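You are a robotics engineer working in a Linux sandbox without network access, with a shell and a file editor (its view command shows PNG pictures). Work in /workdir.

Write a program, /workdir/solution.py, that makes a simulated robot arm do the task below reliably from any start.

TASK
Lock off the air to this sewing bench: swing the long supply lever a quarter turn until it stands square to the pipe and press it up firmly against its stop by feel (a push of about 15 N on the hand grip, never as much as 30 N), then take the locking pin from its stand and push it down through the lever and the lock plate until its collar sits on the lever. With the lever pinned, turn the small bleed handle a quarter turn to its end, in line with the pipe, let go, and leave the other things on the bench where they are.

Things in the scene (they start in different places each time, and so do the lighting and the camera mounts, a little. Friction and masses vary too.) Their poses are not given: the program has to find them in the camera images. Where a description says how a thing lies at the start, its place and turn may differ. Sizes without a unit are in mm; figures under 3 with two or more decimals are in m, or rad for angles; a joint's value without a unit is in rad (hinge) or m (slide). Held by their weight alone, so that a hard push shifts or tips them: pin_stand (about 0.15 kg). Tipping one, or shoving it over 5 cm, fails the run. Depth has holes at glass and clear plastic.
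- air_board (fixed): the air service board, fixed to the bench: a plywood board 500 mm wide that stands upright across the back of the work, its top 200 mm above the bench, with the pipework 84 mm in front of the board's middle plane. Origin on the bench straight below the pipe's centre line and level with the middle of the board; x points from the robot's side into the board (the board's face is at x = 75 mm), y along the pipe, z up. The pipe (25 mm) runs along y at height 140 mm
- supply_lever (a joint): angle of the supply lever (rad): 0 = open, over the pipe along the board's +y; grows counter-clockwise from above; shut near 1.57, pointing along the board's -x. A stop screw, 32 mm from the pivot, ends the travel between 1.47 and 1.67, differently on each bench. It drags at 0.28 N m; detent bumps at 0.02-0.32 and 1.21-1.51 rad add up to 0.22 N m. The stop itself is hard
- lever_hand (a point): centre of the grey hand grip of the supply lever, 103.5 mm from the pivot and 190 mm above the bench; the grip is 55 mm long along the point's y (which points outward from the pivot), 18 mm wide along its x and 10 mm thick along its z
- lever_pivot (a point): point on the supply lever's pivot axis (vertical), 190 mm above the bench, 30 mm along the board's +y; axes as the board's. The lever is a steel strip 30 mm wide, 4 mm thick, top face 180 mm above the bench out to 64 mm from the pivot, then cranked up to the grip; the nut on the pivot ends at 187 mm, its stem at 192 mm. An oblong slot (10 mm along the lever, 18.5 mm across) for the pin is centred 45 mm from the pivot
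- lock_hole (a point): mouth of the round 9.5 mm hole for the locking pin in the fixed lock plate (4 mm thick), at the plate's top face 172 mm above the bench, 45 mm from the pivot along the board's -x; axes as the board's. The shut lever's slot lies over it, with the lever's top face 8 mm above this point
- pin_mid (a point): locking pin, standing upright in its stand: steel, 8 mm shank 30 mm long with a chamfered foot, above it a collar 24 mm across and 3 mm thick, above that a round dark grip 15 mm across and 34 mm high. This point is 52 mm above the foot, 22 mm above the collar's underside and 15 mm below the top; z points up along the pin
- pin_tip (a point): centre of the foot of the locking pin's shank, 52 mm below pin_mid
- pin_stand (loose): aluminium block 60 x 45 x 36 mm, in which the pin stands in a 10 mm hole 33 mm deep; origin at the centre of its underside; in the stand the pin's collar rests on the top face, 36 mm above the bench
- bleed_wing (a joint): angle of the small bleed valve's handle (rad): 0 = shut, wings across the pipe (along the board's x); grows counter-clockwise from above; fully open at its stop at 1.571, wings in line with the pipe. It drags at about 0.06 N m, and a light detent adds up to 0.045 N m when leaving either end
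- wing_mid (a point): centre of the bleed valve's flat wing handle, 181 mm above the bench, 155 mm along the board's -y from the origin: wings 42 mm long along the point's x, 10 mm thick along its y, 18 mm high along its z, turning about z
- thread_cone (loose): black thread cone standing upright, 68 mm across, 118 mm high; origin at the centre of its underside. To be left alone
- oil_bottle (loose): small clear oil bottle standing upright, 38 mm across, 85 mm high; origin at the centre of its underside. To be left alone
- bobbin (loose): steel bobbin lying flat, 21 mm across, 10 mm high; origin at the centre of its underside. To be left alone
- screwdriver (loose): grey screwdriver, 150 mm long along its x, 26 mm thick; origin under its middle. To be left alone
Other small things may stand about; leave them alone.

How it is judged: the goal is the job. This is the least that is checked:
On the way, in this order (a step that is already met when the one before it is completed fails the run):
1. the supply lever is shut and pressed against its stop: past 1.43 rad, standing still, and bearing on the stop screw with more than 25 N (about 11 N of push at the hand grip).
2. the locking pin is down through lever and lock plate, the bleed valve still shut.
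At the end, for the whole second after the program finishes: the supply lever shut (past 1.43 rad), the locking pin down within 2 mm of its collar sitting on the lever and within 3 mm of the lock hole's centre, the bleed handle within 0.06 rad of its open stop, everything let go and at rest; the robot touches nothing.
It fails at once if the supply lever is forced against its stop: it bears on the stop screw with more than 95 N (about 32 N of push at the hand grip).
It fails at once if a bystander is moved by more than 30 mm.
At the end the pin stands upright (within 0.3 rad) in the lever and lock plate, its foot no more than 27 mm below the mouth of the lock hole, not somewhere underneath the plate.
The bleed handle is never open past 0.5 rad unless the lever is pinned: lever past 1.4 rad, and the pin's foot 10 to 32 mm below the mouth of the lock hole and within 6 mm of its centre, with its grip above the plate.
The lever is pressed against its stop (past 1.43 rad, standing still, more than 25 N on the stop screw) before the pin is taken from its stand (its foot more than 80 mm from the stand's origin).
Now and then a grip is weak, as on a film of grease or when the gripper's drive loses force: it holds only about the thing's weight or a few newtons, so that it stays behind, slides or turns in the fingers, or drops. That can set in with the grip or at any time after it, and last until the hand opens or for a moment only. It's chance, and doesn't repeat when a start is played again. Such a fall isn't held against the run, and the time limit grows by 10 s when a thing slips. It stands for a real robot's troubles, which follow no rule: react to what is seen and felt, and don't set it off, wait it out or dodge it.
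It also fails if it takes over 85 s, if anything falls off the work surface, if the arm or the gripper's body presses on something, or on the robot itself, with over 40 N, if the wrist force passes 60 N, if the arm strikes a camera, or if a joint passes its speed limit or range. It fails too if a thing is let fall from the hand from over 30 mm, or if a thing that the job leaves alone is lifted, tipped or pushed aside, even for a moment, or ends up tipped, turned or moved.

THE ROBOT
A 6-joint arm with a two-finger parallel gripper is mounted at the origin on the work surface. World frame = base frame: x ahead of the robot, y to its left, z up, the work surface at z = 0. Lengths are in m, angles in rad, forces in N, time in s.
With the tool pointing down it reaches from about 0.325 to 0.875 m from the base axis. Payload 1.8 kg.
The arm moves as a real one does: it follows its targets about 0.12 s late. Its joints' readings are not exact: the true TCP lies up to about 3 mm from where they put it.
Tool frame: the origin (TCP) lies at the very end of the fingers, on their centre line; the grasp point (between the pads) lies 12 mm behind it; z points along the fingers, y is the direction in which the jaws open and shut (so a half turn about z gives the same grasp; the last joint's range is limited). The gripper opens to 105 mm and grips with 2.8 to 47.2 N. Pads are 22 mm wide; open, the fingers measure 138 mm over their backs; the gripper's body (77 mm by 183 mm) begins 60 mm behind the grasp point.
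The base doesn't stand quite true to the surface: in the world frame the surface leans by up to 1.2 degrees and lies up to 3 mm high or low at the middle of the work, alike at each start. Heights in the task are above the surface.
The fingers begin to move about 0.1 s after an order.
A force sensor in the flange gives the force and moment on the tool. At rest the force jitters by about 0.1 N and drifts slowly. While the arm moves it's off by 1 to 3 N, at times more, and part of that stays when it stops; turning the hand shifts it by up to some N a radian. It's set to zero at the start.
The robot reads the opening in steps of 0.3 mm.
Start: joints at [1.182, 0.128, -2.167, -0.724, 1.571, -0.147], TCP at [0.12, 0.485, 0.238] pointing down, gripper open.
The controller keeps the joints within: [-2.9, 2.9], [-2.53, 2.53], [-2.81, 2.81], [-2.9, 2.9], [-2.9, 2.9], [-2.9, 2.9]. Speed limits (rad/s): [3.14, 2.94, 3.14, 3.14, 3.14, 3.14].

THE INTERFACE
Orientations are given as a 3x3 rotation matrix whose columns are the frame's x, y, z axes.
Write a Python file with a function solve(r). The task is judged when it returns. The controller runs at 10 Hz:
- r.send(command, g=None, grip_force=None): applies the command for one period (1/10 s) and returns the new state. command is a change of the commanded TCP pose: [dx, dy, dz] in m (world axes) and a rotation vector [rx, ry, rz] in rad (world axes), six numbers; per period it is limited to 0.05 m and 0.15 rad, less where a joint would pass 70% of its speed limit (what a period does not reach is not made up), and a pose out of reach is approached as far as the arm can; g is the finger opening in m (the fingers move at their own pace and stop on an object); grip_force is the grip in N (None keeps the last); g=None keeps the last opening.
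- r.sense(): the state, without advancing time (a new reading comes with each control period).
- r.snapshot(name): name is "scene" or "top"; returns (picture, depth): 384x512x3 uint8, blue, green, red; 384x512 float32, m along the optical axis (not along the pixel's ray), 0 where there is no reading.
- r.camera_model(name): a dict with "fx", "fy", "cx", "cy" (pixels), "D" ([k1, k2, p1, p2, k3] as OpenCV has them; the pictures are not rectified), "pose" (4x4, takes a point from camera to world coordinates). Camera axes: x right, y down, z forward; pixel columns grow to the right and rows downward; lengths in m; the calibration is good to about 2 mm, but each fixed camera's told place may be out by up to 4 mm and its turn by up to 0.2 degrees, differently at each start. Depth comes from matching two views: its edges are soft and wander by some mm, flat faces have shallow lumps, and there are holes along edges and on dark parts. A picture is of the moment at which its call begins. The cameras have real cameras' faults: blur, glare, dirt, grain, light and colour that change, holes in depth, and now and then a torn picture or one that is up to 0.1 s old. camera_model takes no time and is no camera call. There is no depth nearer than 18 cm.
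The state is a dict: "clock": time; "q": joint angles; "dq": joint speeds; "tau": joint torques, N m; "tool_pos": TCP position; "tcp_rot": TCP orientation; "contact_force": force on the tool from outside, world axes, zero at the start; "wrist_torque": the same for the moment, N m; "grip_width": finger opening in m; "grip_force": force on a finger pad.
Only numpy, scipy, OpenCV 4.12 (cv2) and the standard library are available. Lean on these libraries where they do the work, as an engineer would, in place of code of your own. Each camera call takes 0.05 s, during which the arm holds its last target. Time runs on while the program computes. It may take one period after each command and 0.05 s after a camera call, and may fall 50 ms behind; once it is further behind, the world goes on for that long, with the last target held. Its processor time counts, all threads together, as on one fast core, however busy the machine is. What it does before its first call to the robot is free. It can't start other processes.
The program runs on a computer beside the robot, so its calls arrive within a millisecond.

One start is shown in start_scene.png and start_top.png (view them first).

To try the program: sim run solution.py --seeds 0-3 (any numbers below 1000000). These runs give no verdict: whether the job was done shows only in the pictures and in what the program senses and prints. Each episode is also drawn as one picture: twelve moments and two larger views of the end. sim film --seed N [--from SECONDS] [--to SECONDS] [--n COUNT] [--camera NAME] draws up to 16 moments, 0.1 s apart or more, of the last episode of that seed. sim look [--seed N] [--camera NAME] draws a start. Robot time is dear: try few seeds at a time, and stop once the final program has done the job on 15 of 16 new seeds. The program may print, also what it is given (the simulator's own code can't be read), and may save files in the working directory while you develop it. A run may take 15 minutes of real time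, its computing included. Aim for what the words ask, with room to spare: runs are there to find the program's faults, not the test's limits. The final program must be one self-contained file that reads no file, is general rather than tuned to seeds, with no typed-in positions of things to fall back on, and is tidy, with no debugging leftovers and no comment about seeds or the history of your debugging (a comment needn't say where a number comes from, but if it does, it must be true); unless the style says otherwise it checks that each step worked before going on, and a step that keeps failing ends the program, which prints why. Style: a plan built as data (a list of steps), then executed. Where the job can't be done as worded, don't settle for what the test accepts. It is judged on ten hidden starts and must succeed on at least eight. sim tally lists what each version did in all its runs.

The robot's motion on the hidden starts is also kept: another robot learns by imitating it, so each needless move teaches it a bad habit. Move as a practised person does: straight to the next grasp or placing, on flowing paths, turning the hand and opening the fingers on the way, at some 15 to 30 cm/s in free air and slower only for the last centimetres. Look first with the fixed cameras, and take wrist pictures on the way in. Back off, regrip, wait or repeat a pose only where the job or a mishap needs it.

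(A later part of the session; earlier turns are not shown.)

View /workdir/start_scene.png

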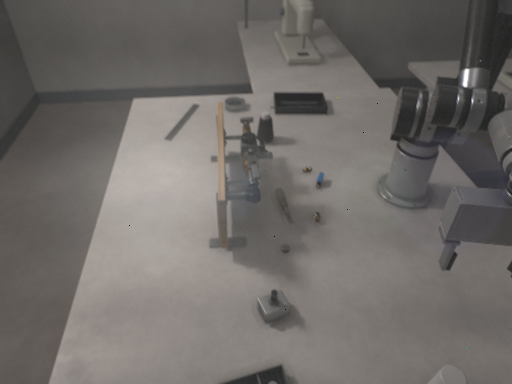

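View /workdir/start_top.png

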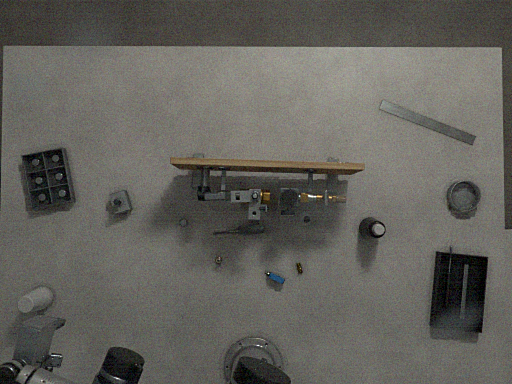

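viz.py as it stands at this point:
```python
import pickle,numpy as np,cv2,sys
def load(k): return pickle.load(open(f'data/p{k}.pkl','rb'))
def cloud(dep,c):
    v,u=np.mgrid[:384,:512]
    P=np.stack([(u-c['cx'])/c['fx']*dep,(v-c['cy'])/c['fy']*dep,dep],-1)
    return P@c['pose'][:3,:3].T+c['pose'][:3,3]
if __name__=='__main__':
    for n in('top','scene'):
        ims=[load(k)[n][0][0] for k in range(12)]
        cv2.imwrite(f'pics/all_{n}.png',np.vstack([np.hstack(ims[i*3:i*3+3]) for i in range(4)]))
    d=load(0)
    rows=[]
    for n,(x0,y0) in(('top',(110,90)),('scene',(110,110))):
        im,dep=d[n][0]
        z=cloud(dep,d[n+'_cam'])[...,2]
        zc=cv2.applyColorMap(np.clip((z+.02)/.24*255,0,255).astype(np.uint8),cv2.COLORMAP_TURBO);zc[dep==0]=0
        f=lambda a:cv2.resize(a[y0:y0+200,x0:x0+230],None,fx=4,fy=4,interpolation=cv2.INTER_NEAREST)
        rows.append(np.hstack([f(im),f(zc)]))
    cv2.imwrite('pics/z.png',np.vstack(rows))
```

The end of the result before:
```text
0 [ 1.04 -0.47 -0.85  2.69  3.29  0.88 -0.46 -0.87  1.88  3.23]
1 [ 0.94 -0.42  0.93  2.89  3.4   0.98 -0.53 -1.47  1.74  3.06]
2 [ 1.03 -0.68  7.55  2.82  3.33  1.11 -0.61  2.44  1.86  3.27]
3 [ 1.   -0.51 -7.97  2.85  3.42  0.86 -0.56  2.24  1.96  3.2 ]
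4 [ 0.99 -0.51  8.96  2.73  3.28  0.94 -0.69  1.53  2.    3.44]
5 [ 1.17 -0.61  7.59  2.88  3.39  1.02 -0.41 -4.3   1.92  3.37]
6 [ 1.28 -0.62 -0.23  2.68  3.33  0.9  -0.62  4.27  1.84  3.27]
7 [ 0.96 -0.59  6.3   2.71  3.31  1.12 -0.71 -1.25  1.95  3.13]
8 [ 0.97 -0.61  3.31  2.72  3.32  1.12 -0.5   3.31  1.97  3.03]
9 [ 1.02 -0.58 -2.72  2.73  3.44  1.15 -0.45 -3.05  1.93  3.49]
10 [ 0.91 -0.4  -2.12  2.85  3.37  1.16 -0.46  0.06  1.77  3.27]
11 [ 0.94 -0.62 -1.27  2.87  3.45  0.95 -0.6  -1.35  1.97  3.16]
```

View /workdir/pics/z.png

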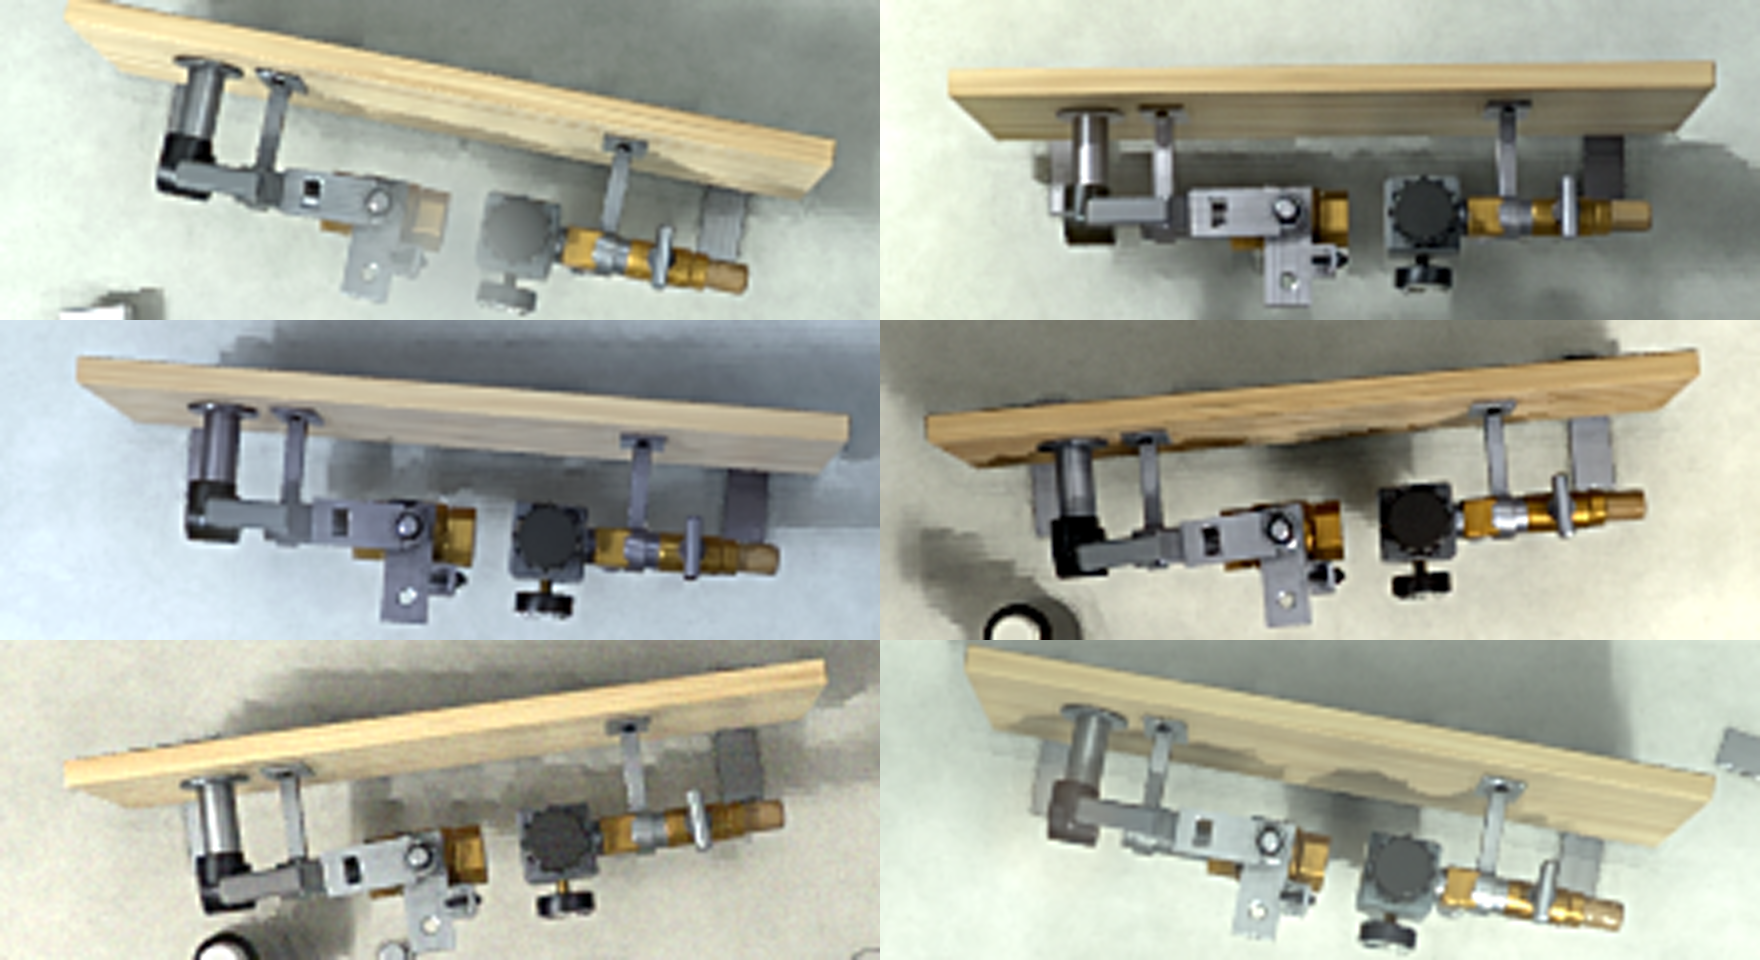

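```bash
cd /workdir; cat > t2.py <<'E'
from viz import *
pts=[(139,197),(138,200),(361,240),(162,220),(163,225),(139,197),(402,212),(376,256),(369,217),(399,201),(384,237),(127,257)]
rows=[]
for k in range(12):
    d=load(k);u,v=pts[k];c=d['top_cam']
    dep=np.median([x[1] for x in d['top']],0);P=cloud(dep,c);p=P[v,u].copy()
    print(k,p.round(3))
    t=[]
    for n in('top','scene'):
        c=d[n+'_cam'];q=c['pose'][:3,:3].T@(p-c['pose'][:3,3]);u=int(q[0]/q[2]*c['fx']+c['cx']);v=int(q[1]/q[2]*c['fy']+c['cy'])
        im=np.median([x[0] for x in d[n][:3]],0)[v-20:v+20,u-20:u+20];im=np.clip(im/np.percentile(im,99)*255,0,255).astype(np.uint8)
        dep=np.median([x[1] for x in d[n][:3]],0);P=cloud(dep,c);z=(P[...,2]-.0178*(P[...,0]-.5)+.0096*P[...,1])
        zc=cv2.applyColorMap(np.clip((z+.01)/.09*255,0,255).astype(np.uint8),cv2.COLORMAP_TURBO);zc[dep==0]=0
        t+=[im,zc[v-20:v+20,u-20:u+20]]
    rows.append(cv2.resize(np.hstack(t),None,fx=6,fy=6,interpolation=cv2.INTER_NEAREST))
cv2.imwrite('pics/z.png',np.vstack([np.hstack(rows[i*2:i*2+2]) for i in range(6)]))
E
python3 t2.py
```

View /workdir/pics/z.png

```text
0 [0.514 0.321 0.046]
1 [0.508 0.345 0.029]
2 [ 0.375 -0.286  0.062]
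3 [0.449 0.286 0.033]
4 [0.424 0.257 0.049]
5 [0.508 0.324 0.052]
6 [ 0.479 -0.399  0.058]
7 [ 0.344 -0.37   0.048]
8 [ 0.461 -0.336  0.048]
9 [ 0.496 -0.419  0.05 ]
10 [ 0.38  -0.387  0.048]
11 [0.339 0.387 0.036]
```

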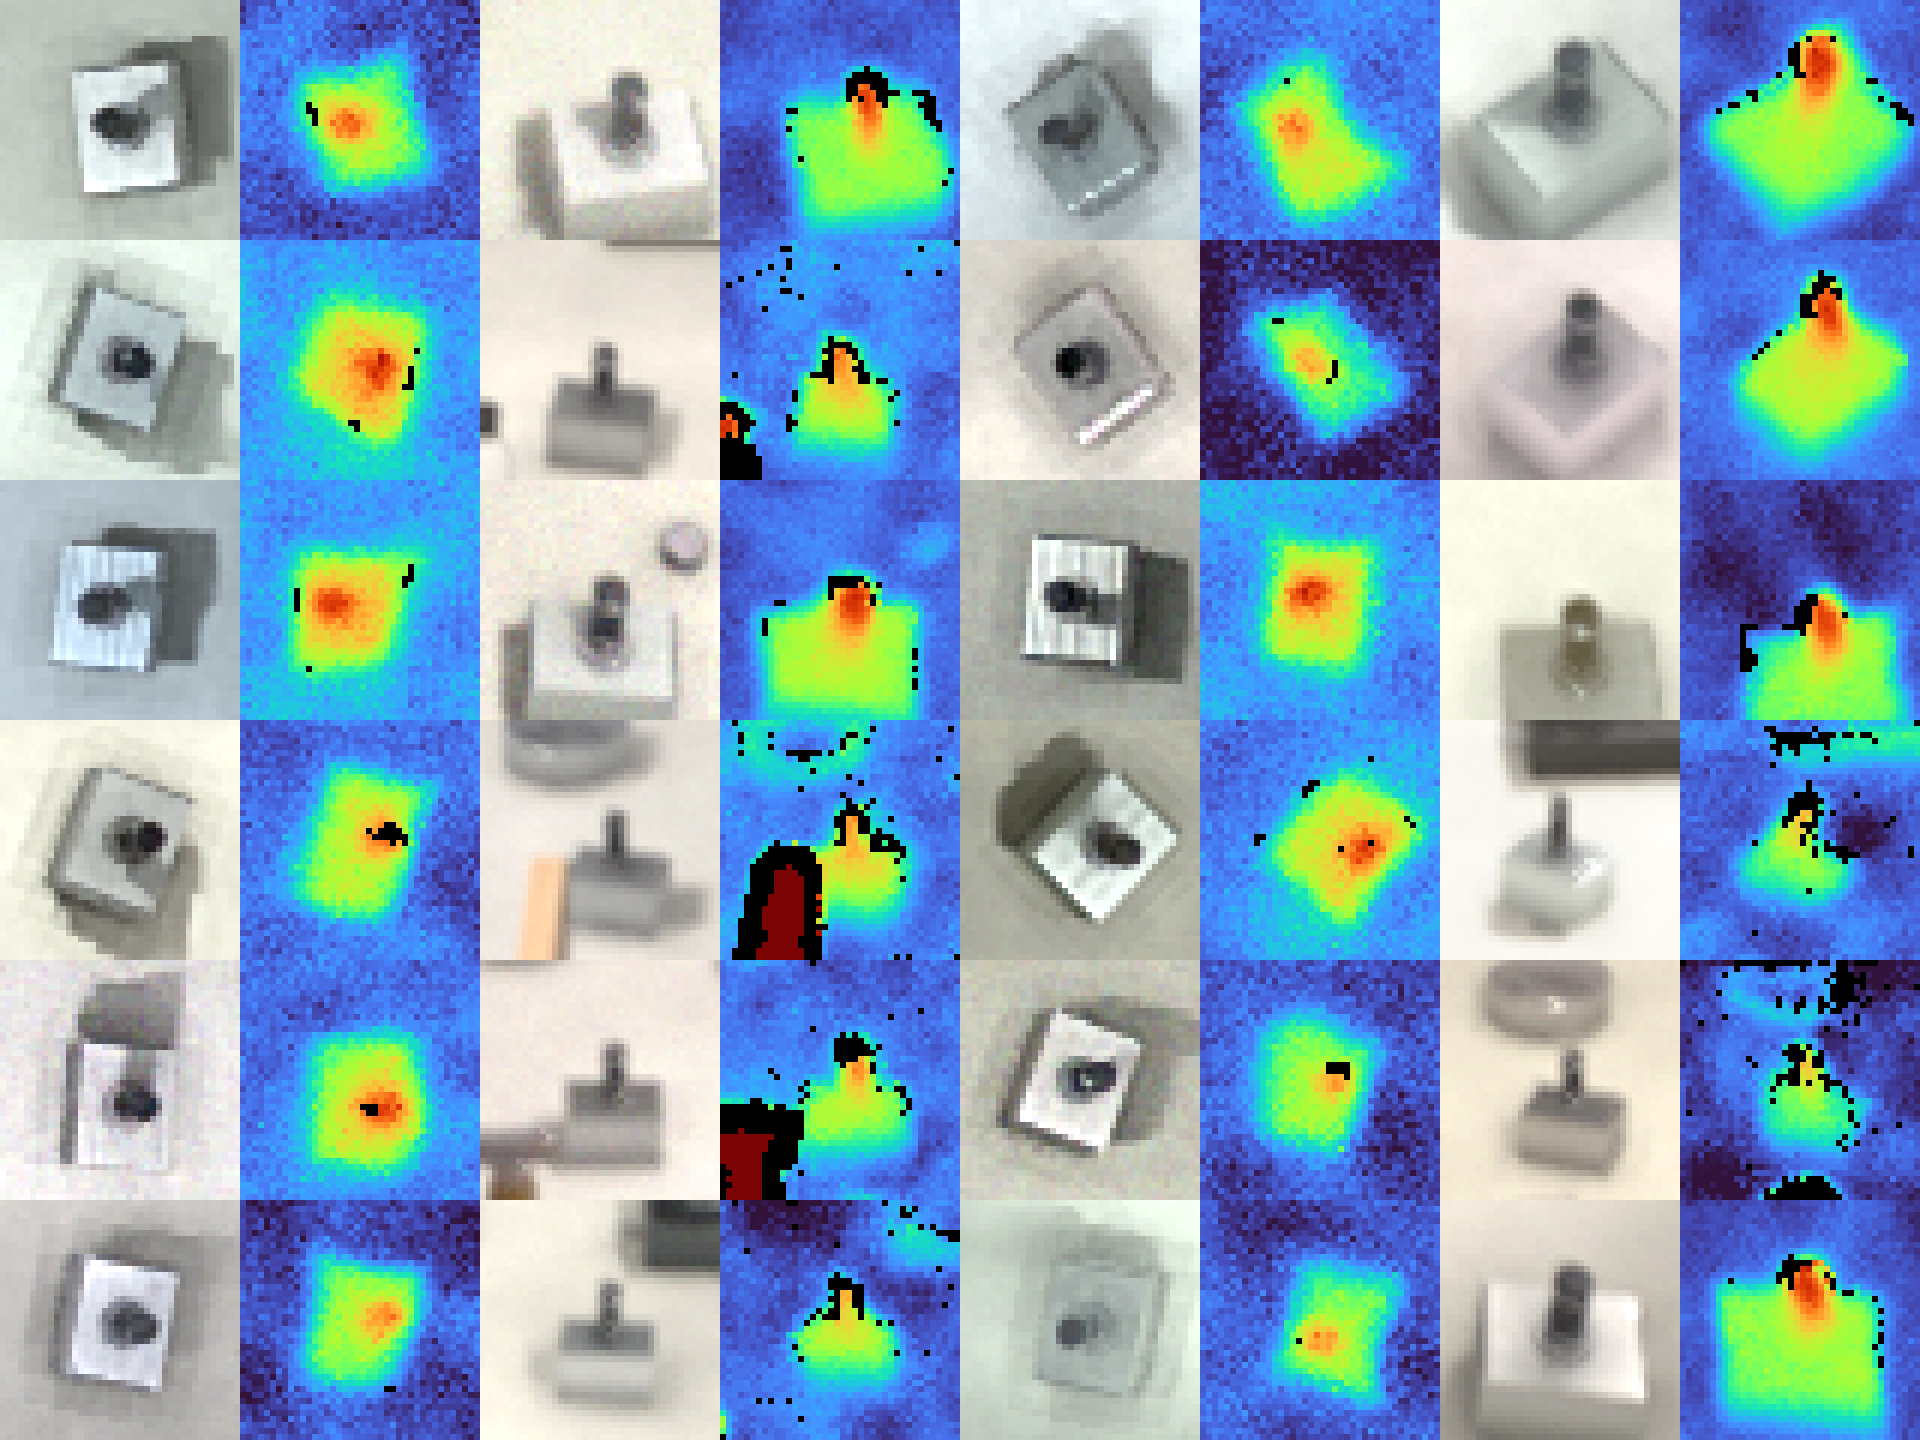

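```bash
cd /workdir; cat > percep.py <<'E'
import cv2
import numpy as np
from scipy import ndimage, optimize
from scipy.spatial.transform import Rotation

cv2.setNumThreads(1)
MM = 1e-3

# Sizes from the task, in the board's frame or along the pin.
BOARD_X, BOARD_HALF, BOARD_TOP = (75 * MM, 93 * MM), 250 * MM, 200 * MM
STAND_TOP, COLLAR_TOP, PIN_TOP = 36 * MM, 39 * MM, 73 * MM
COLLAR_R, GRIP_R = 12 * MM, 7.5 * MM


class Failure(Exception):
    """A step did not work; the message says why."""


def turn_z(angle):
    c, s = np.cos(angle), np.sin(angle)
    return np.array([[c, -s, 0], [s, c, 0], [0, 0, 1.0]])


class Frame:
    """A rigid frame inside its parent."""

    def __init__(self, rot, origin):
        self.rot, self.origin = rot, np.asarray(origin, float)

    def out(self, p):
        return np.asarray(p) @ self.rot.T + self.origin

    def into(self, p):
        return (np.asarray(p) - self.origin) @ self.rot

    def child(self, x, y, yaw):
        return Frame(self.rot @ turn_z(yaw), self.out([x, y, 0]))


class View:
    """A few frames of one camera, merged so that grain and torn pictures drop out."""

    def __init__(self, model, frames):
        self.k = np.array([[model["fx"], 0, model["cx"]], [0, model["fy"], model["cy"]], [0, 0, 1]])
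        self.eye = Frame(model["pose"][:3, :3], model["pose"][:3, 3])
        self.image = median3([f[0] for f in frames]).astype(np.float32)
        self.depth = median3([f[1] for f in frames])
        v, u = np.indices(self.depth.shape, np.float32)
        rays = np.dstack([(u - model["cx"]) / model["fx"], (v - model["cy"]) / model["fy"], np.ones_like(u)])
        self.rays = rays @ self.eye.rot.T.astype(np.float32)
        self.points = (self.rays * self.depth[..., None] + self.eye.origin).astype(np.float32)
        self.valid = self.depth > 0

    def pixel(self, p):
        q = self.eye.into(p) @ self.k.T
        return q[..., :2] / q[..., 2:]

    def level(self):
        """Plane z = a (x - 0.5) + b y + c of the bench, as this camera's depth shows it."""
        p = self.points[::3, ::3][self.valid[::3, ::3]].astype(float)
        p = p[(abs(p[:, 0] - 0.48) < 0.38) & (abs(p[:, 1]) < 0.55) & (abs(p[:, 2]) < 0.03)]
        if len(p) < 500:
            raise Failure("the bench is not seen")
        a = np.c_[p[:, 0] - 0.5, p[:, 1], np.ones(len(p))]
        keep = np.ones(len(p), bool)
        for _ in range(4):
            plane = np.linalg.lstsq(a[keep], p[keep, 2], rcond=None)[0]
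            miss = p[:, 2] - a @ plane
            keep = abs(miss) < 2.5 * miss[keep].std()
        return plane

    def heights(self):
        a, b, c = self.level()
        x, y, z = np.moveaxis(self.points, 2, 0)
        return np.where(self.valid, z - a * (x - 0.5) - b * y - c, np.nan).astype(np.float32)


def median3(frames):
    a, b, c = frames
    return np.maximum(np.minimum(a, b), np.minimum(np.maximum(a, b), c))


def sample(image, uv):
    uv = uv.astype(np.float32)
    return cv2.remap(image, uv[..., 0], uv[..., 1], cv2.INTER_LINEAR, borderMode=cv2.BORDER_REPLICATE)


def find_bench(views):
    a, b, c = np.mean([v.level() for v in views], axis=0)
    normal = np.array([-a, -b, 1.0])
    rot = Rotation.align_vectors([normal], [[0, 0, 1.0]])[0].as_matrix()
    # Depth measures the height less well than the base is known to stand, so it counts only in part.
    return Frame(rot, [0, 0, 0.3 * c - 0.5 * a])


def wood_map(view, height):
    """How much redder than the grey bench each pixel is."""
    blue, _, red = cv2.split(view.image)
    flat = abs(np.nan_to_num(height, nan=1.0)) < 0.008
    return red - blue * np.median(red[flat] / np.maximum(blue[flat], 1))


def rough_board(view, bench, height, wood):
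    """(x, y, yaw) of the board from the longest stretch of high wood."""
    warm = cv2.blur(wood, (3, 3)) > 0.12 * cv2.blur(view.image[..., 2], (3, 3))
    count, labels, stats, _ = cv2.connectedComponentsWithStats(warm.astype(np.uint8))
    high = abs(np.nan_to_num(height) - BOARD_TOP) < 0.03
    votes = np.bincount(labels[high], minlength=count)
    votes[0] = 0
    mask = labels == votes.argmax()
    eye, rays = bench.into(view.eye.origin), view.rays[mask] @ bench.rot
    p = (eye + rays * ((BOARD_TOP - eye[2]) / rays[:, 2:]))[:, :2]
    top = p[high[mask]]
    if len(top) < 100:
        raise Failure("the board is not seen")
    along = cv2.fitLine(top.astype(np.float32), cv2.DIST_HUBER, 0, 0.001, 0.001)[:2, 0].astype(float)
    along *= np.sign(along[1])
    across = np.array([along[1], -along[0]])
    ends = np.percentile(p @ along, [0.2, 99.8])
    back = np.percentile(p @ across, 97)
    origin = along * ends.mean() + across * (back - BOARD_X[1])
    return np.array([*origin, np.arctan2(across[1], across[0])])


def board_outline(view, board):
    """Points on the upper edges of the board's silhouette, and the outward normals in the picture."""
    box = np.array([[x, y, z] for x in BOARD_X for y in (-BOARD_HALF, BOARD_HALF) for z in (0.05, BOARD_TOP)])
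    uv = view.pixel(board.out(box))
    hull = cv2.convexHull(uv.astype(np.float32), returnPoints=False)[:, 0]
    points, normals = [], []
    for i, j in zip(hull, np.roll(hull, -1)):
        if max(box[i, 2], box[j, 2]) < BOARD_TOP:
            continue
        edge = uv[j] - uv[i]
        length = np.linalg.norm(edge)
        if length < 4:
            continue
        normal = np.array([edge[1], -edge[0]]) / length
        normal *= np.sign(normal @ (uv[i] - uv.mean(0)))
        t = np.linspace(1.5 / length, 1 - 1.5 / length, int(min(length, 80)))[:, None]
        points.append(box[i] + t * (box[j] - box[i]))
        normals.append(np.tile(normal, (len(t), 1)))
    return np.vstack(points), np.vstack(normals)


def fit_board(view, bench, wood, pose):
    """Refine (x, y, yaw) until the board's outline lies on the wood's edges."""
    for reach in (6, 3, 2.5):
        points, normals = board_outline(view, bench.child(*pose))
        uv = view.pixel(bench.child(*pose).out(points))
        steps = np.arange(-reach, reach + 0.01, 0.25)
        profile = sample(wood, uv[:, None] + steps[:, None] * normals[:, None])
        slope = -np.gradient(ndimage.gaussian_filter1d(profile, 2, axis=1, mode="nearest"), axis=1)
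        peak = slope.max(1, keepdims=True)
        near = abs(steps - steps[slope.argmax(1)][:, None]) <= 1.75
        weight = np.maximum(slope - 0.3 * peak, 0) * near + 1e-9
        edges = uv + normals * ((weight @ steps) / weight.sum(1))[:, None]
        good = peak[:, 0] > 0.35 * np.median(peak)

        def miss(p):
            seen = view.pixel(bench.child(*p[:3]).out(points[good]))
            return ((seen - edges[good]) * normals[good]).sum(1) + p[3]

        fit = optimize.least_squares(lambda p: np.r_[miss(p), 3 * p[3]], [*pose, 0], loss="soft_l1", f_scale=0.3,
                                     x_scale=[MM, MM, 0.005, 0.3], max_nfev=15)
        pose = fit.x[:3]
    return pose, np.median(abs(fit.fun)), fit.x[3]


def rough_stand(view, bench, board, height):
    """The blob whose size and heights are most like the stand's with the pin in it."""
    smooth = cv2.medianBlur(np.nan_to_num(height, nan=STAND_TOP), 5)
    count, labels, stats, _ = cv2.connectedComponentsWithStats((smooth > 0.5 * STAND_TOP).astype(np.uint8))
    grey = view.image.mean(2)
    found = []
    for i in range(1, count):
        x, y, w, h, area = stats[i]
        if not 120 < area < 900:
            continue
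        box = np.s_[y:y + h, x:x + w]
        mask = (labels[box] == i) & view.valid[box]
        if mask.sum() < 0.7 * area:
            continue
        p = bench.into(view.points[box][mask])
        centre = p[:, :2].mean(0)
        size = 2 * np.sqrt(3 * np.linalg.eigvalsh(np.cov(p[:, :2].T)))
        middle, peak = np.percentile(smooth[box][mask], [50, 98])
        cost = np.sum((np.array([size[0] - 0.047, size[1] - 0.062, middle - 0.035, peak - 0.054])
                       / [0.006, 0.008, 0.005, 0.008]) ** 2)
        if 0.25 < np.linalg.norm(centre) < 0.85:
            found.append((cost, centre, size, middle, peak))
    found.sort(key=lambda f: f[0])
    return found


def fit_pin(view, bench, xy, reach):
    """Slide a drawing of the pin over the picture; its parts' shades are free. Returns (x, y) and the fit's share."""
    fine = 4
    corner = np.round(view.pixel(bench.out([*xy, 0.05]))).astype(int) - 20
    grey = cv2.getRectSubPix(view.image.mean(2), (41, 41), tuple(corner + 20.0))
    ring = np.exp(1j * np.linspace(0, 2 * np.pi, 24, endpoint=False))

    def draw(radius, *levels):
        p = np.vstack([np.c_[xy[0] + radius * ring.real, xy[1] + radius * ring.imag, np.full(24, z)] for z in levels])
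        uv = (view.pixel(bench.out(p)) - corner + 0.5) * fine - 0.5
        canvas = np.zeros((41 * fine, 41 * fine), np.uint8)
        cv2.fillConvexPoly(canvas, cv2.convexHull(np.round(uv * 16).astype(np.int32)), 255, cv2.LINE_8, 4)
        return canvas.astype(np.float32) / 255

    cap, grip = draw(GRIP_R - 0.3 * MM, PIN_TOP), draw(GRIP_R - 0.3 * MM, COLLAR_TOP, PIN_TOP)
    collar = np.maximum(draw(COLLAR_R - 0.3 * MM, STAND_TOP, COLLAR_TOP), grip)
    window = np.maximum(draw(COLLAR_R + 6 * MM, STAND_TOP), draw(GRIP_R + 5 * MM, COLLAR_TOP, PIN_TOP))
    layers = [cv2.GaussianBlur(m, (0, 0), 0.7 * fine) for m in (cap, grip, collar)]
    v, u = np.nonzero(window[::2, ::2])
    v, u = 2 * v, 2 * u
    basis = np.stack([m[v, u] for m in layers] + [np.ones(len(u))], 1)
    solve = np.linalg.pinv(basis)
    spots = (np.c_[u, v] + 0.5) / fine - 0.5
    shift = np.zeros(2)
    for span, step in ((reach, 0.5), (0.5, 0.1)):
        grid = np.arange(-span, span + 1e-6, step)
        shifts = shift + np.stack(np.meshgrid(grid, grid), -1).reshape(-1, 2)
        seen = sample(grey, spots[None] + shifts[:, None])
        shades = seen @ solve.T
        share = 1 - (seen - shades @ basis.T).var(1) / seen.var(1)
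        share[shades[:, 1:3].sum(1) > 0] = 0
        if step == 0.5:
            best = (share * seen.std(1)).argmax()
        else:
            best = share.argmax()
        shift = shifts[best]
    uv = view.pixel(bench.out([*xy, 0.055])) + shift
    eye, ray = bench.into(view.eye.origin), view.eye.rot @ np.linalg.solve(view.k, [*uv, 1]) @ bench.rot
    return (eye + ray * (0.055 - eye[2]) / ray[2])[:2], share[best]
E
cat > t3.py <<'E'
from viz import load
from percep import *
import time
np.set_printoptions(precision=1,suppress=True,linewidth=190)
for k in range(12):
  d=load(k)
  for s in (0,3):
    t=time.process_time()
    V=[View(d[n+'_cam'],d[n][s:s+3]) for n in('top','scene')]
    bench=find_bench(V);H=[v.heights() for v in V];W=[wood_map(v,h) for v,h in zip(V,H)]
    p0=rough_board(V[0],bench,H[0],W[0])
    p1,e1,b1=fit_board(V[0],bench,W[0],p0);p2,e2,b2=fit_board(V[1],bench,W[1],p1)
    f=rough_stand(V[0],bench,None,H[0])
    x1,s1=fit_pin(V[0],bench,f[0][1],5);x2,s2=fit_pin(V[1],bench,x1,5)
    t=time.process_time()-t
    print(k,p1*1e3,'rough',(p0-p1)*1e3,'scene',(p2-p1)*1e3,'%.2f %.2f %.2f %.2f'%(e1,b1,e2,b2),'pin',x1*1e3,(f[0][1]-x1)*1e3,(x2-x1)*1e3,'%.2f %.2f'%(s1,s2),np.array([g[0] for g in f[:3]]),'%.2f'%t)
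E
OMP_NUM_THREADS=1 python3 t3.py
```

```text
0 [ 592.4   79.3 -195.4] rough [-0.1 -0.9  5. ] scene [-8.4 -4.3 -1.8] 0.07 -0.20 0.15 -0.33 pin [514.4 324.2] [0.6 3.7] [-8.1 -1.8] 0.84 0.86 [  1.4 109.7] 0.10
0 [ 592.4   79.3 -195.4] rough [-0.  -0.8  5.1] scene [-8.1 -3.7 -1.4] 0.07 -0.20 0.20 -0.48 pin [514.2 323.9] [0.3 4.2] [-7.8 -0.7] 0.84 0.86 [  0.9  99.  239.4] 0.08
1 [602.8  -6.3 179.5] rough [-0.6 -0.5  1.3] scene [ 4.4 -4.6 -0.1] 0.06 -0.43 0.11 -0.31 pin [502.4 349.2] [-4.3  1.4] [ 5.3 -2.4] 0.78 0.81 [  1.6 105.5] 0.09
1 [602.8  -6.3 179.4] rough [-0.6 -0.8  5.2] scene [ 4.3 -4.4 -0. ] 0.06 -0.44 0.10 -0.30 pin [502.5 349.5] [-2.3  2. ] [ 5.1 -2.4] 0.78 0.81 [  1.5 107.6 110. ] 0.08
2 [623.9  32.1  32.4] rough [-0.9  0.9  0.6] scene [1.5 4.8 4. ] 0.08 -0.41 0.10 -0.75 pin [ 376.3 -291.7] [-3.5  1.4] [ 0.1 -4. ] 0.94 0.61 [  0.6 120.3] 0.07
2 [623.8  32.   32.2] rough [-0.8  0.9  0.3] scene [1.5 4.8 4.2] 0.06 -0.38 0.10 -0.71 pin [ 376.3 -291.4] [-3.5  1.4] [ 0.  -4.7] 0.94 0.62 [  0.3 106.5] 0.07
3 [ 604.3   50.8 -170.5] rough [-0.4 -1.1  5.4] scene [-2.1 -6.8  2.7] 0.07 -0.38 0.07 -0.27 pin [448.9 286.9] [0.5 3.2] [ -7.3 -14.7] 0.96 0.62 [ 1.3 37.6 68.6] 0.08
3 [ 604.3   50.8 -170.4] rough [-0.4 -1.1  5.3] scene [-2.1 -6.7  2.7] 0.07 -0.38 0.07 -0.27 pin [448.8 286.9] [-0.3  2. ] [ -7.3 -14.7] 0.95 0.63 [  1.6 114.7] 0.07
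4 [557.8 105.7 -88. ] rough [-0.2  0.2 -6.6] scene [ 3.2 -3.   4. ] 0.09 -0.45 0.16 -0.33 pin [423.8 266.6] [-2.  -0.8] [ 1.9 -0. ] 0.76 0.88 [ 1.  46.6 54.9] 0.07
4 [557.8 105.7 -88.1] rough [-0.5 -0.2  0. ] scene [ 3.2 -3.5  4. ] 0.09 -0.46 0.13 -0.36 pin [423.8 266.5] [-0.3  0.6] [ 1.9 -0. ] 0.77 0.87 [ 2.3 49.7 68.8] 0.08
5 [ 581.2    8.6 -166. ] rough [-0.5  0.3 -1.7] scene [-7.7 11.   3.1] 0.09 -0.27 0.06 -0.60 pin [510.2 331.5] [-1.4 -0. ] [-7.4 -1.2] 0.67 0.59 [  1. 127.] 0.07
5 [ 581.2    8.7 -166.2] rough [-0.6 -0.1 -0.6] scene [-7.7 10.9  3.1] 0.09 -0.27 0.06 -0.61 pin [510.5 332.1] [ 2.  -0.8] [-7.9 -1.7] 0.67 0.60 [  0.5  60.8 116.9] 0.07
6 [ 474.4  118.3 -108.7] rough [-0.2 -1.1 11.8] scene [-6.   3.9 -2.3] 0.07 -0.45 0.10 -0.46 pin [ 481.  -403.8] [-1.2  3.4] [-8.  -6.8] 0.87 0.63 [  1.3  39.2 113.3] 0.07
6 [ 474.4  118.3 -108.8] rough [-0.3 -1.  11.2] scene [-6.   3.7 -2.2] 0.07 -0.45 0.09 -0.49 pin [ 481.  -403.7] [-1.2  3.1] [-7.6 -6.8] 0.86 0.65 [  0.7  47.5 112.6] 0.07
7 [543.2  35.1 114.1] rough [ 0.4  0.3 -3.1] scene [ 2.6 -1.   1.6] 0.06 -0.37 0.13 -0.70 pin [ 344.5 -380.5] [-0.9 -0. ] [5. 7.] 0.87 0.77 [  0.6  95.  184.6] 0.07
7 [543.3  35.1 114.2] rough [ 0.3  0.8 -4.7] scene [ 2.6 -0.9  1.4] 0.06 -0.36 0.13 -0.71 pin [ 344.2 -380.1] [-1.2  2. ] [5.4 6.9] 0.90 0.75 [  0.5  57.5 164.4] 0.07
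8 [532.4  85.2 -49.8] rough [ 0.   0.5 -2.1] scene [ 4.4  2.4 -0.1] 0.10 -0.43 0.13 -0.45 pin [ 452.  -340.7] [-0.9  0.3] [ 4.3 -6.6] 0.80 0.60 [  0.6  44.8 109.7] 0.07
8 [532.4  85.2 -49.7] rough [-0.1 -0.8  4.4] scene [ 4.5  2.6 -0.1] 0.09 -0.41 0.12 -0.46 pin [ 452.1 -340.2] [-3.7  1.7] [ 4.2 -7.3] 0.80 0.59 [ 0.8 74.6 76.2] 0.07
9 [520.2  98.3 109.1] rough [ 0.1 -0.4  1.2] scene [-9.7 -2.2  1.8] 0.15 -0.36 0.19 -0.79 pin [ 498.3 -421.1] [-1.1  2.9] [-5.7  1.1] 0.92 0.53 [1.6] 0.07
9 [520.1  98.7 109. ] rough [ 0.2 -0.4 -3. ] scene [-9.7 -2.6  1.9] 0.11 -0.33 0.19 -0.85 pin [ 498.9 -421.1] [-2.   0.4] [-6.5  1.1] 0.93 0.52 [0.9] 0.07
10 [ 548.5  -47.  -141.4] rough [-0.5 -0.8  2.7] scene [-1.8  1.1 -3.2] 0.08 -0.45 0.07 -0.40 pin [ 380.2 -390.6] [0.3 0.3] [-2.3 -3.7] 0.96 0.58 [  0.5 137. ] 0.07
10 [ 548.5  -46.9 -141.7] rough [-0.5 -0.9  4.2] scene [-1.7  0.9 -2.9] 0.09 -0.44 0.08 -0.42 pin [ 380.4 -390.1] [0.9 0.6] [-2.3 -3.7] 0.95 0.61 [  0.6 128.7] 0.07
11 [ 658.3  -63.6 -187.5] rough [-1.2  0.7 -1.3] scene [ 3.2  0.  -1.1] 0.05 -0.29 0.08 -0.58 pin [337.  386.4] [-2.3 -0. ] [5.  3.1] 0.95 0.91 [  2.2  44.4 120.4] 0.08
11 [ 658.4  -63.6 -187.4] rough [-1.3  0.5 -1.7] scene [ 3.2 -0.  -1.4] 0.05 -0.29 0.08 -0.59 pin [336.5 386.4] [-2.3  1.4] [5.4 2.8] 0.94 0.91 [  3.3  41.6 131.2] 0.08
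```

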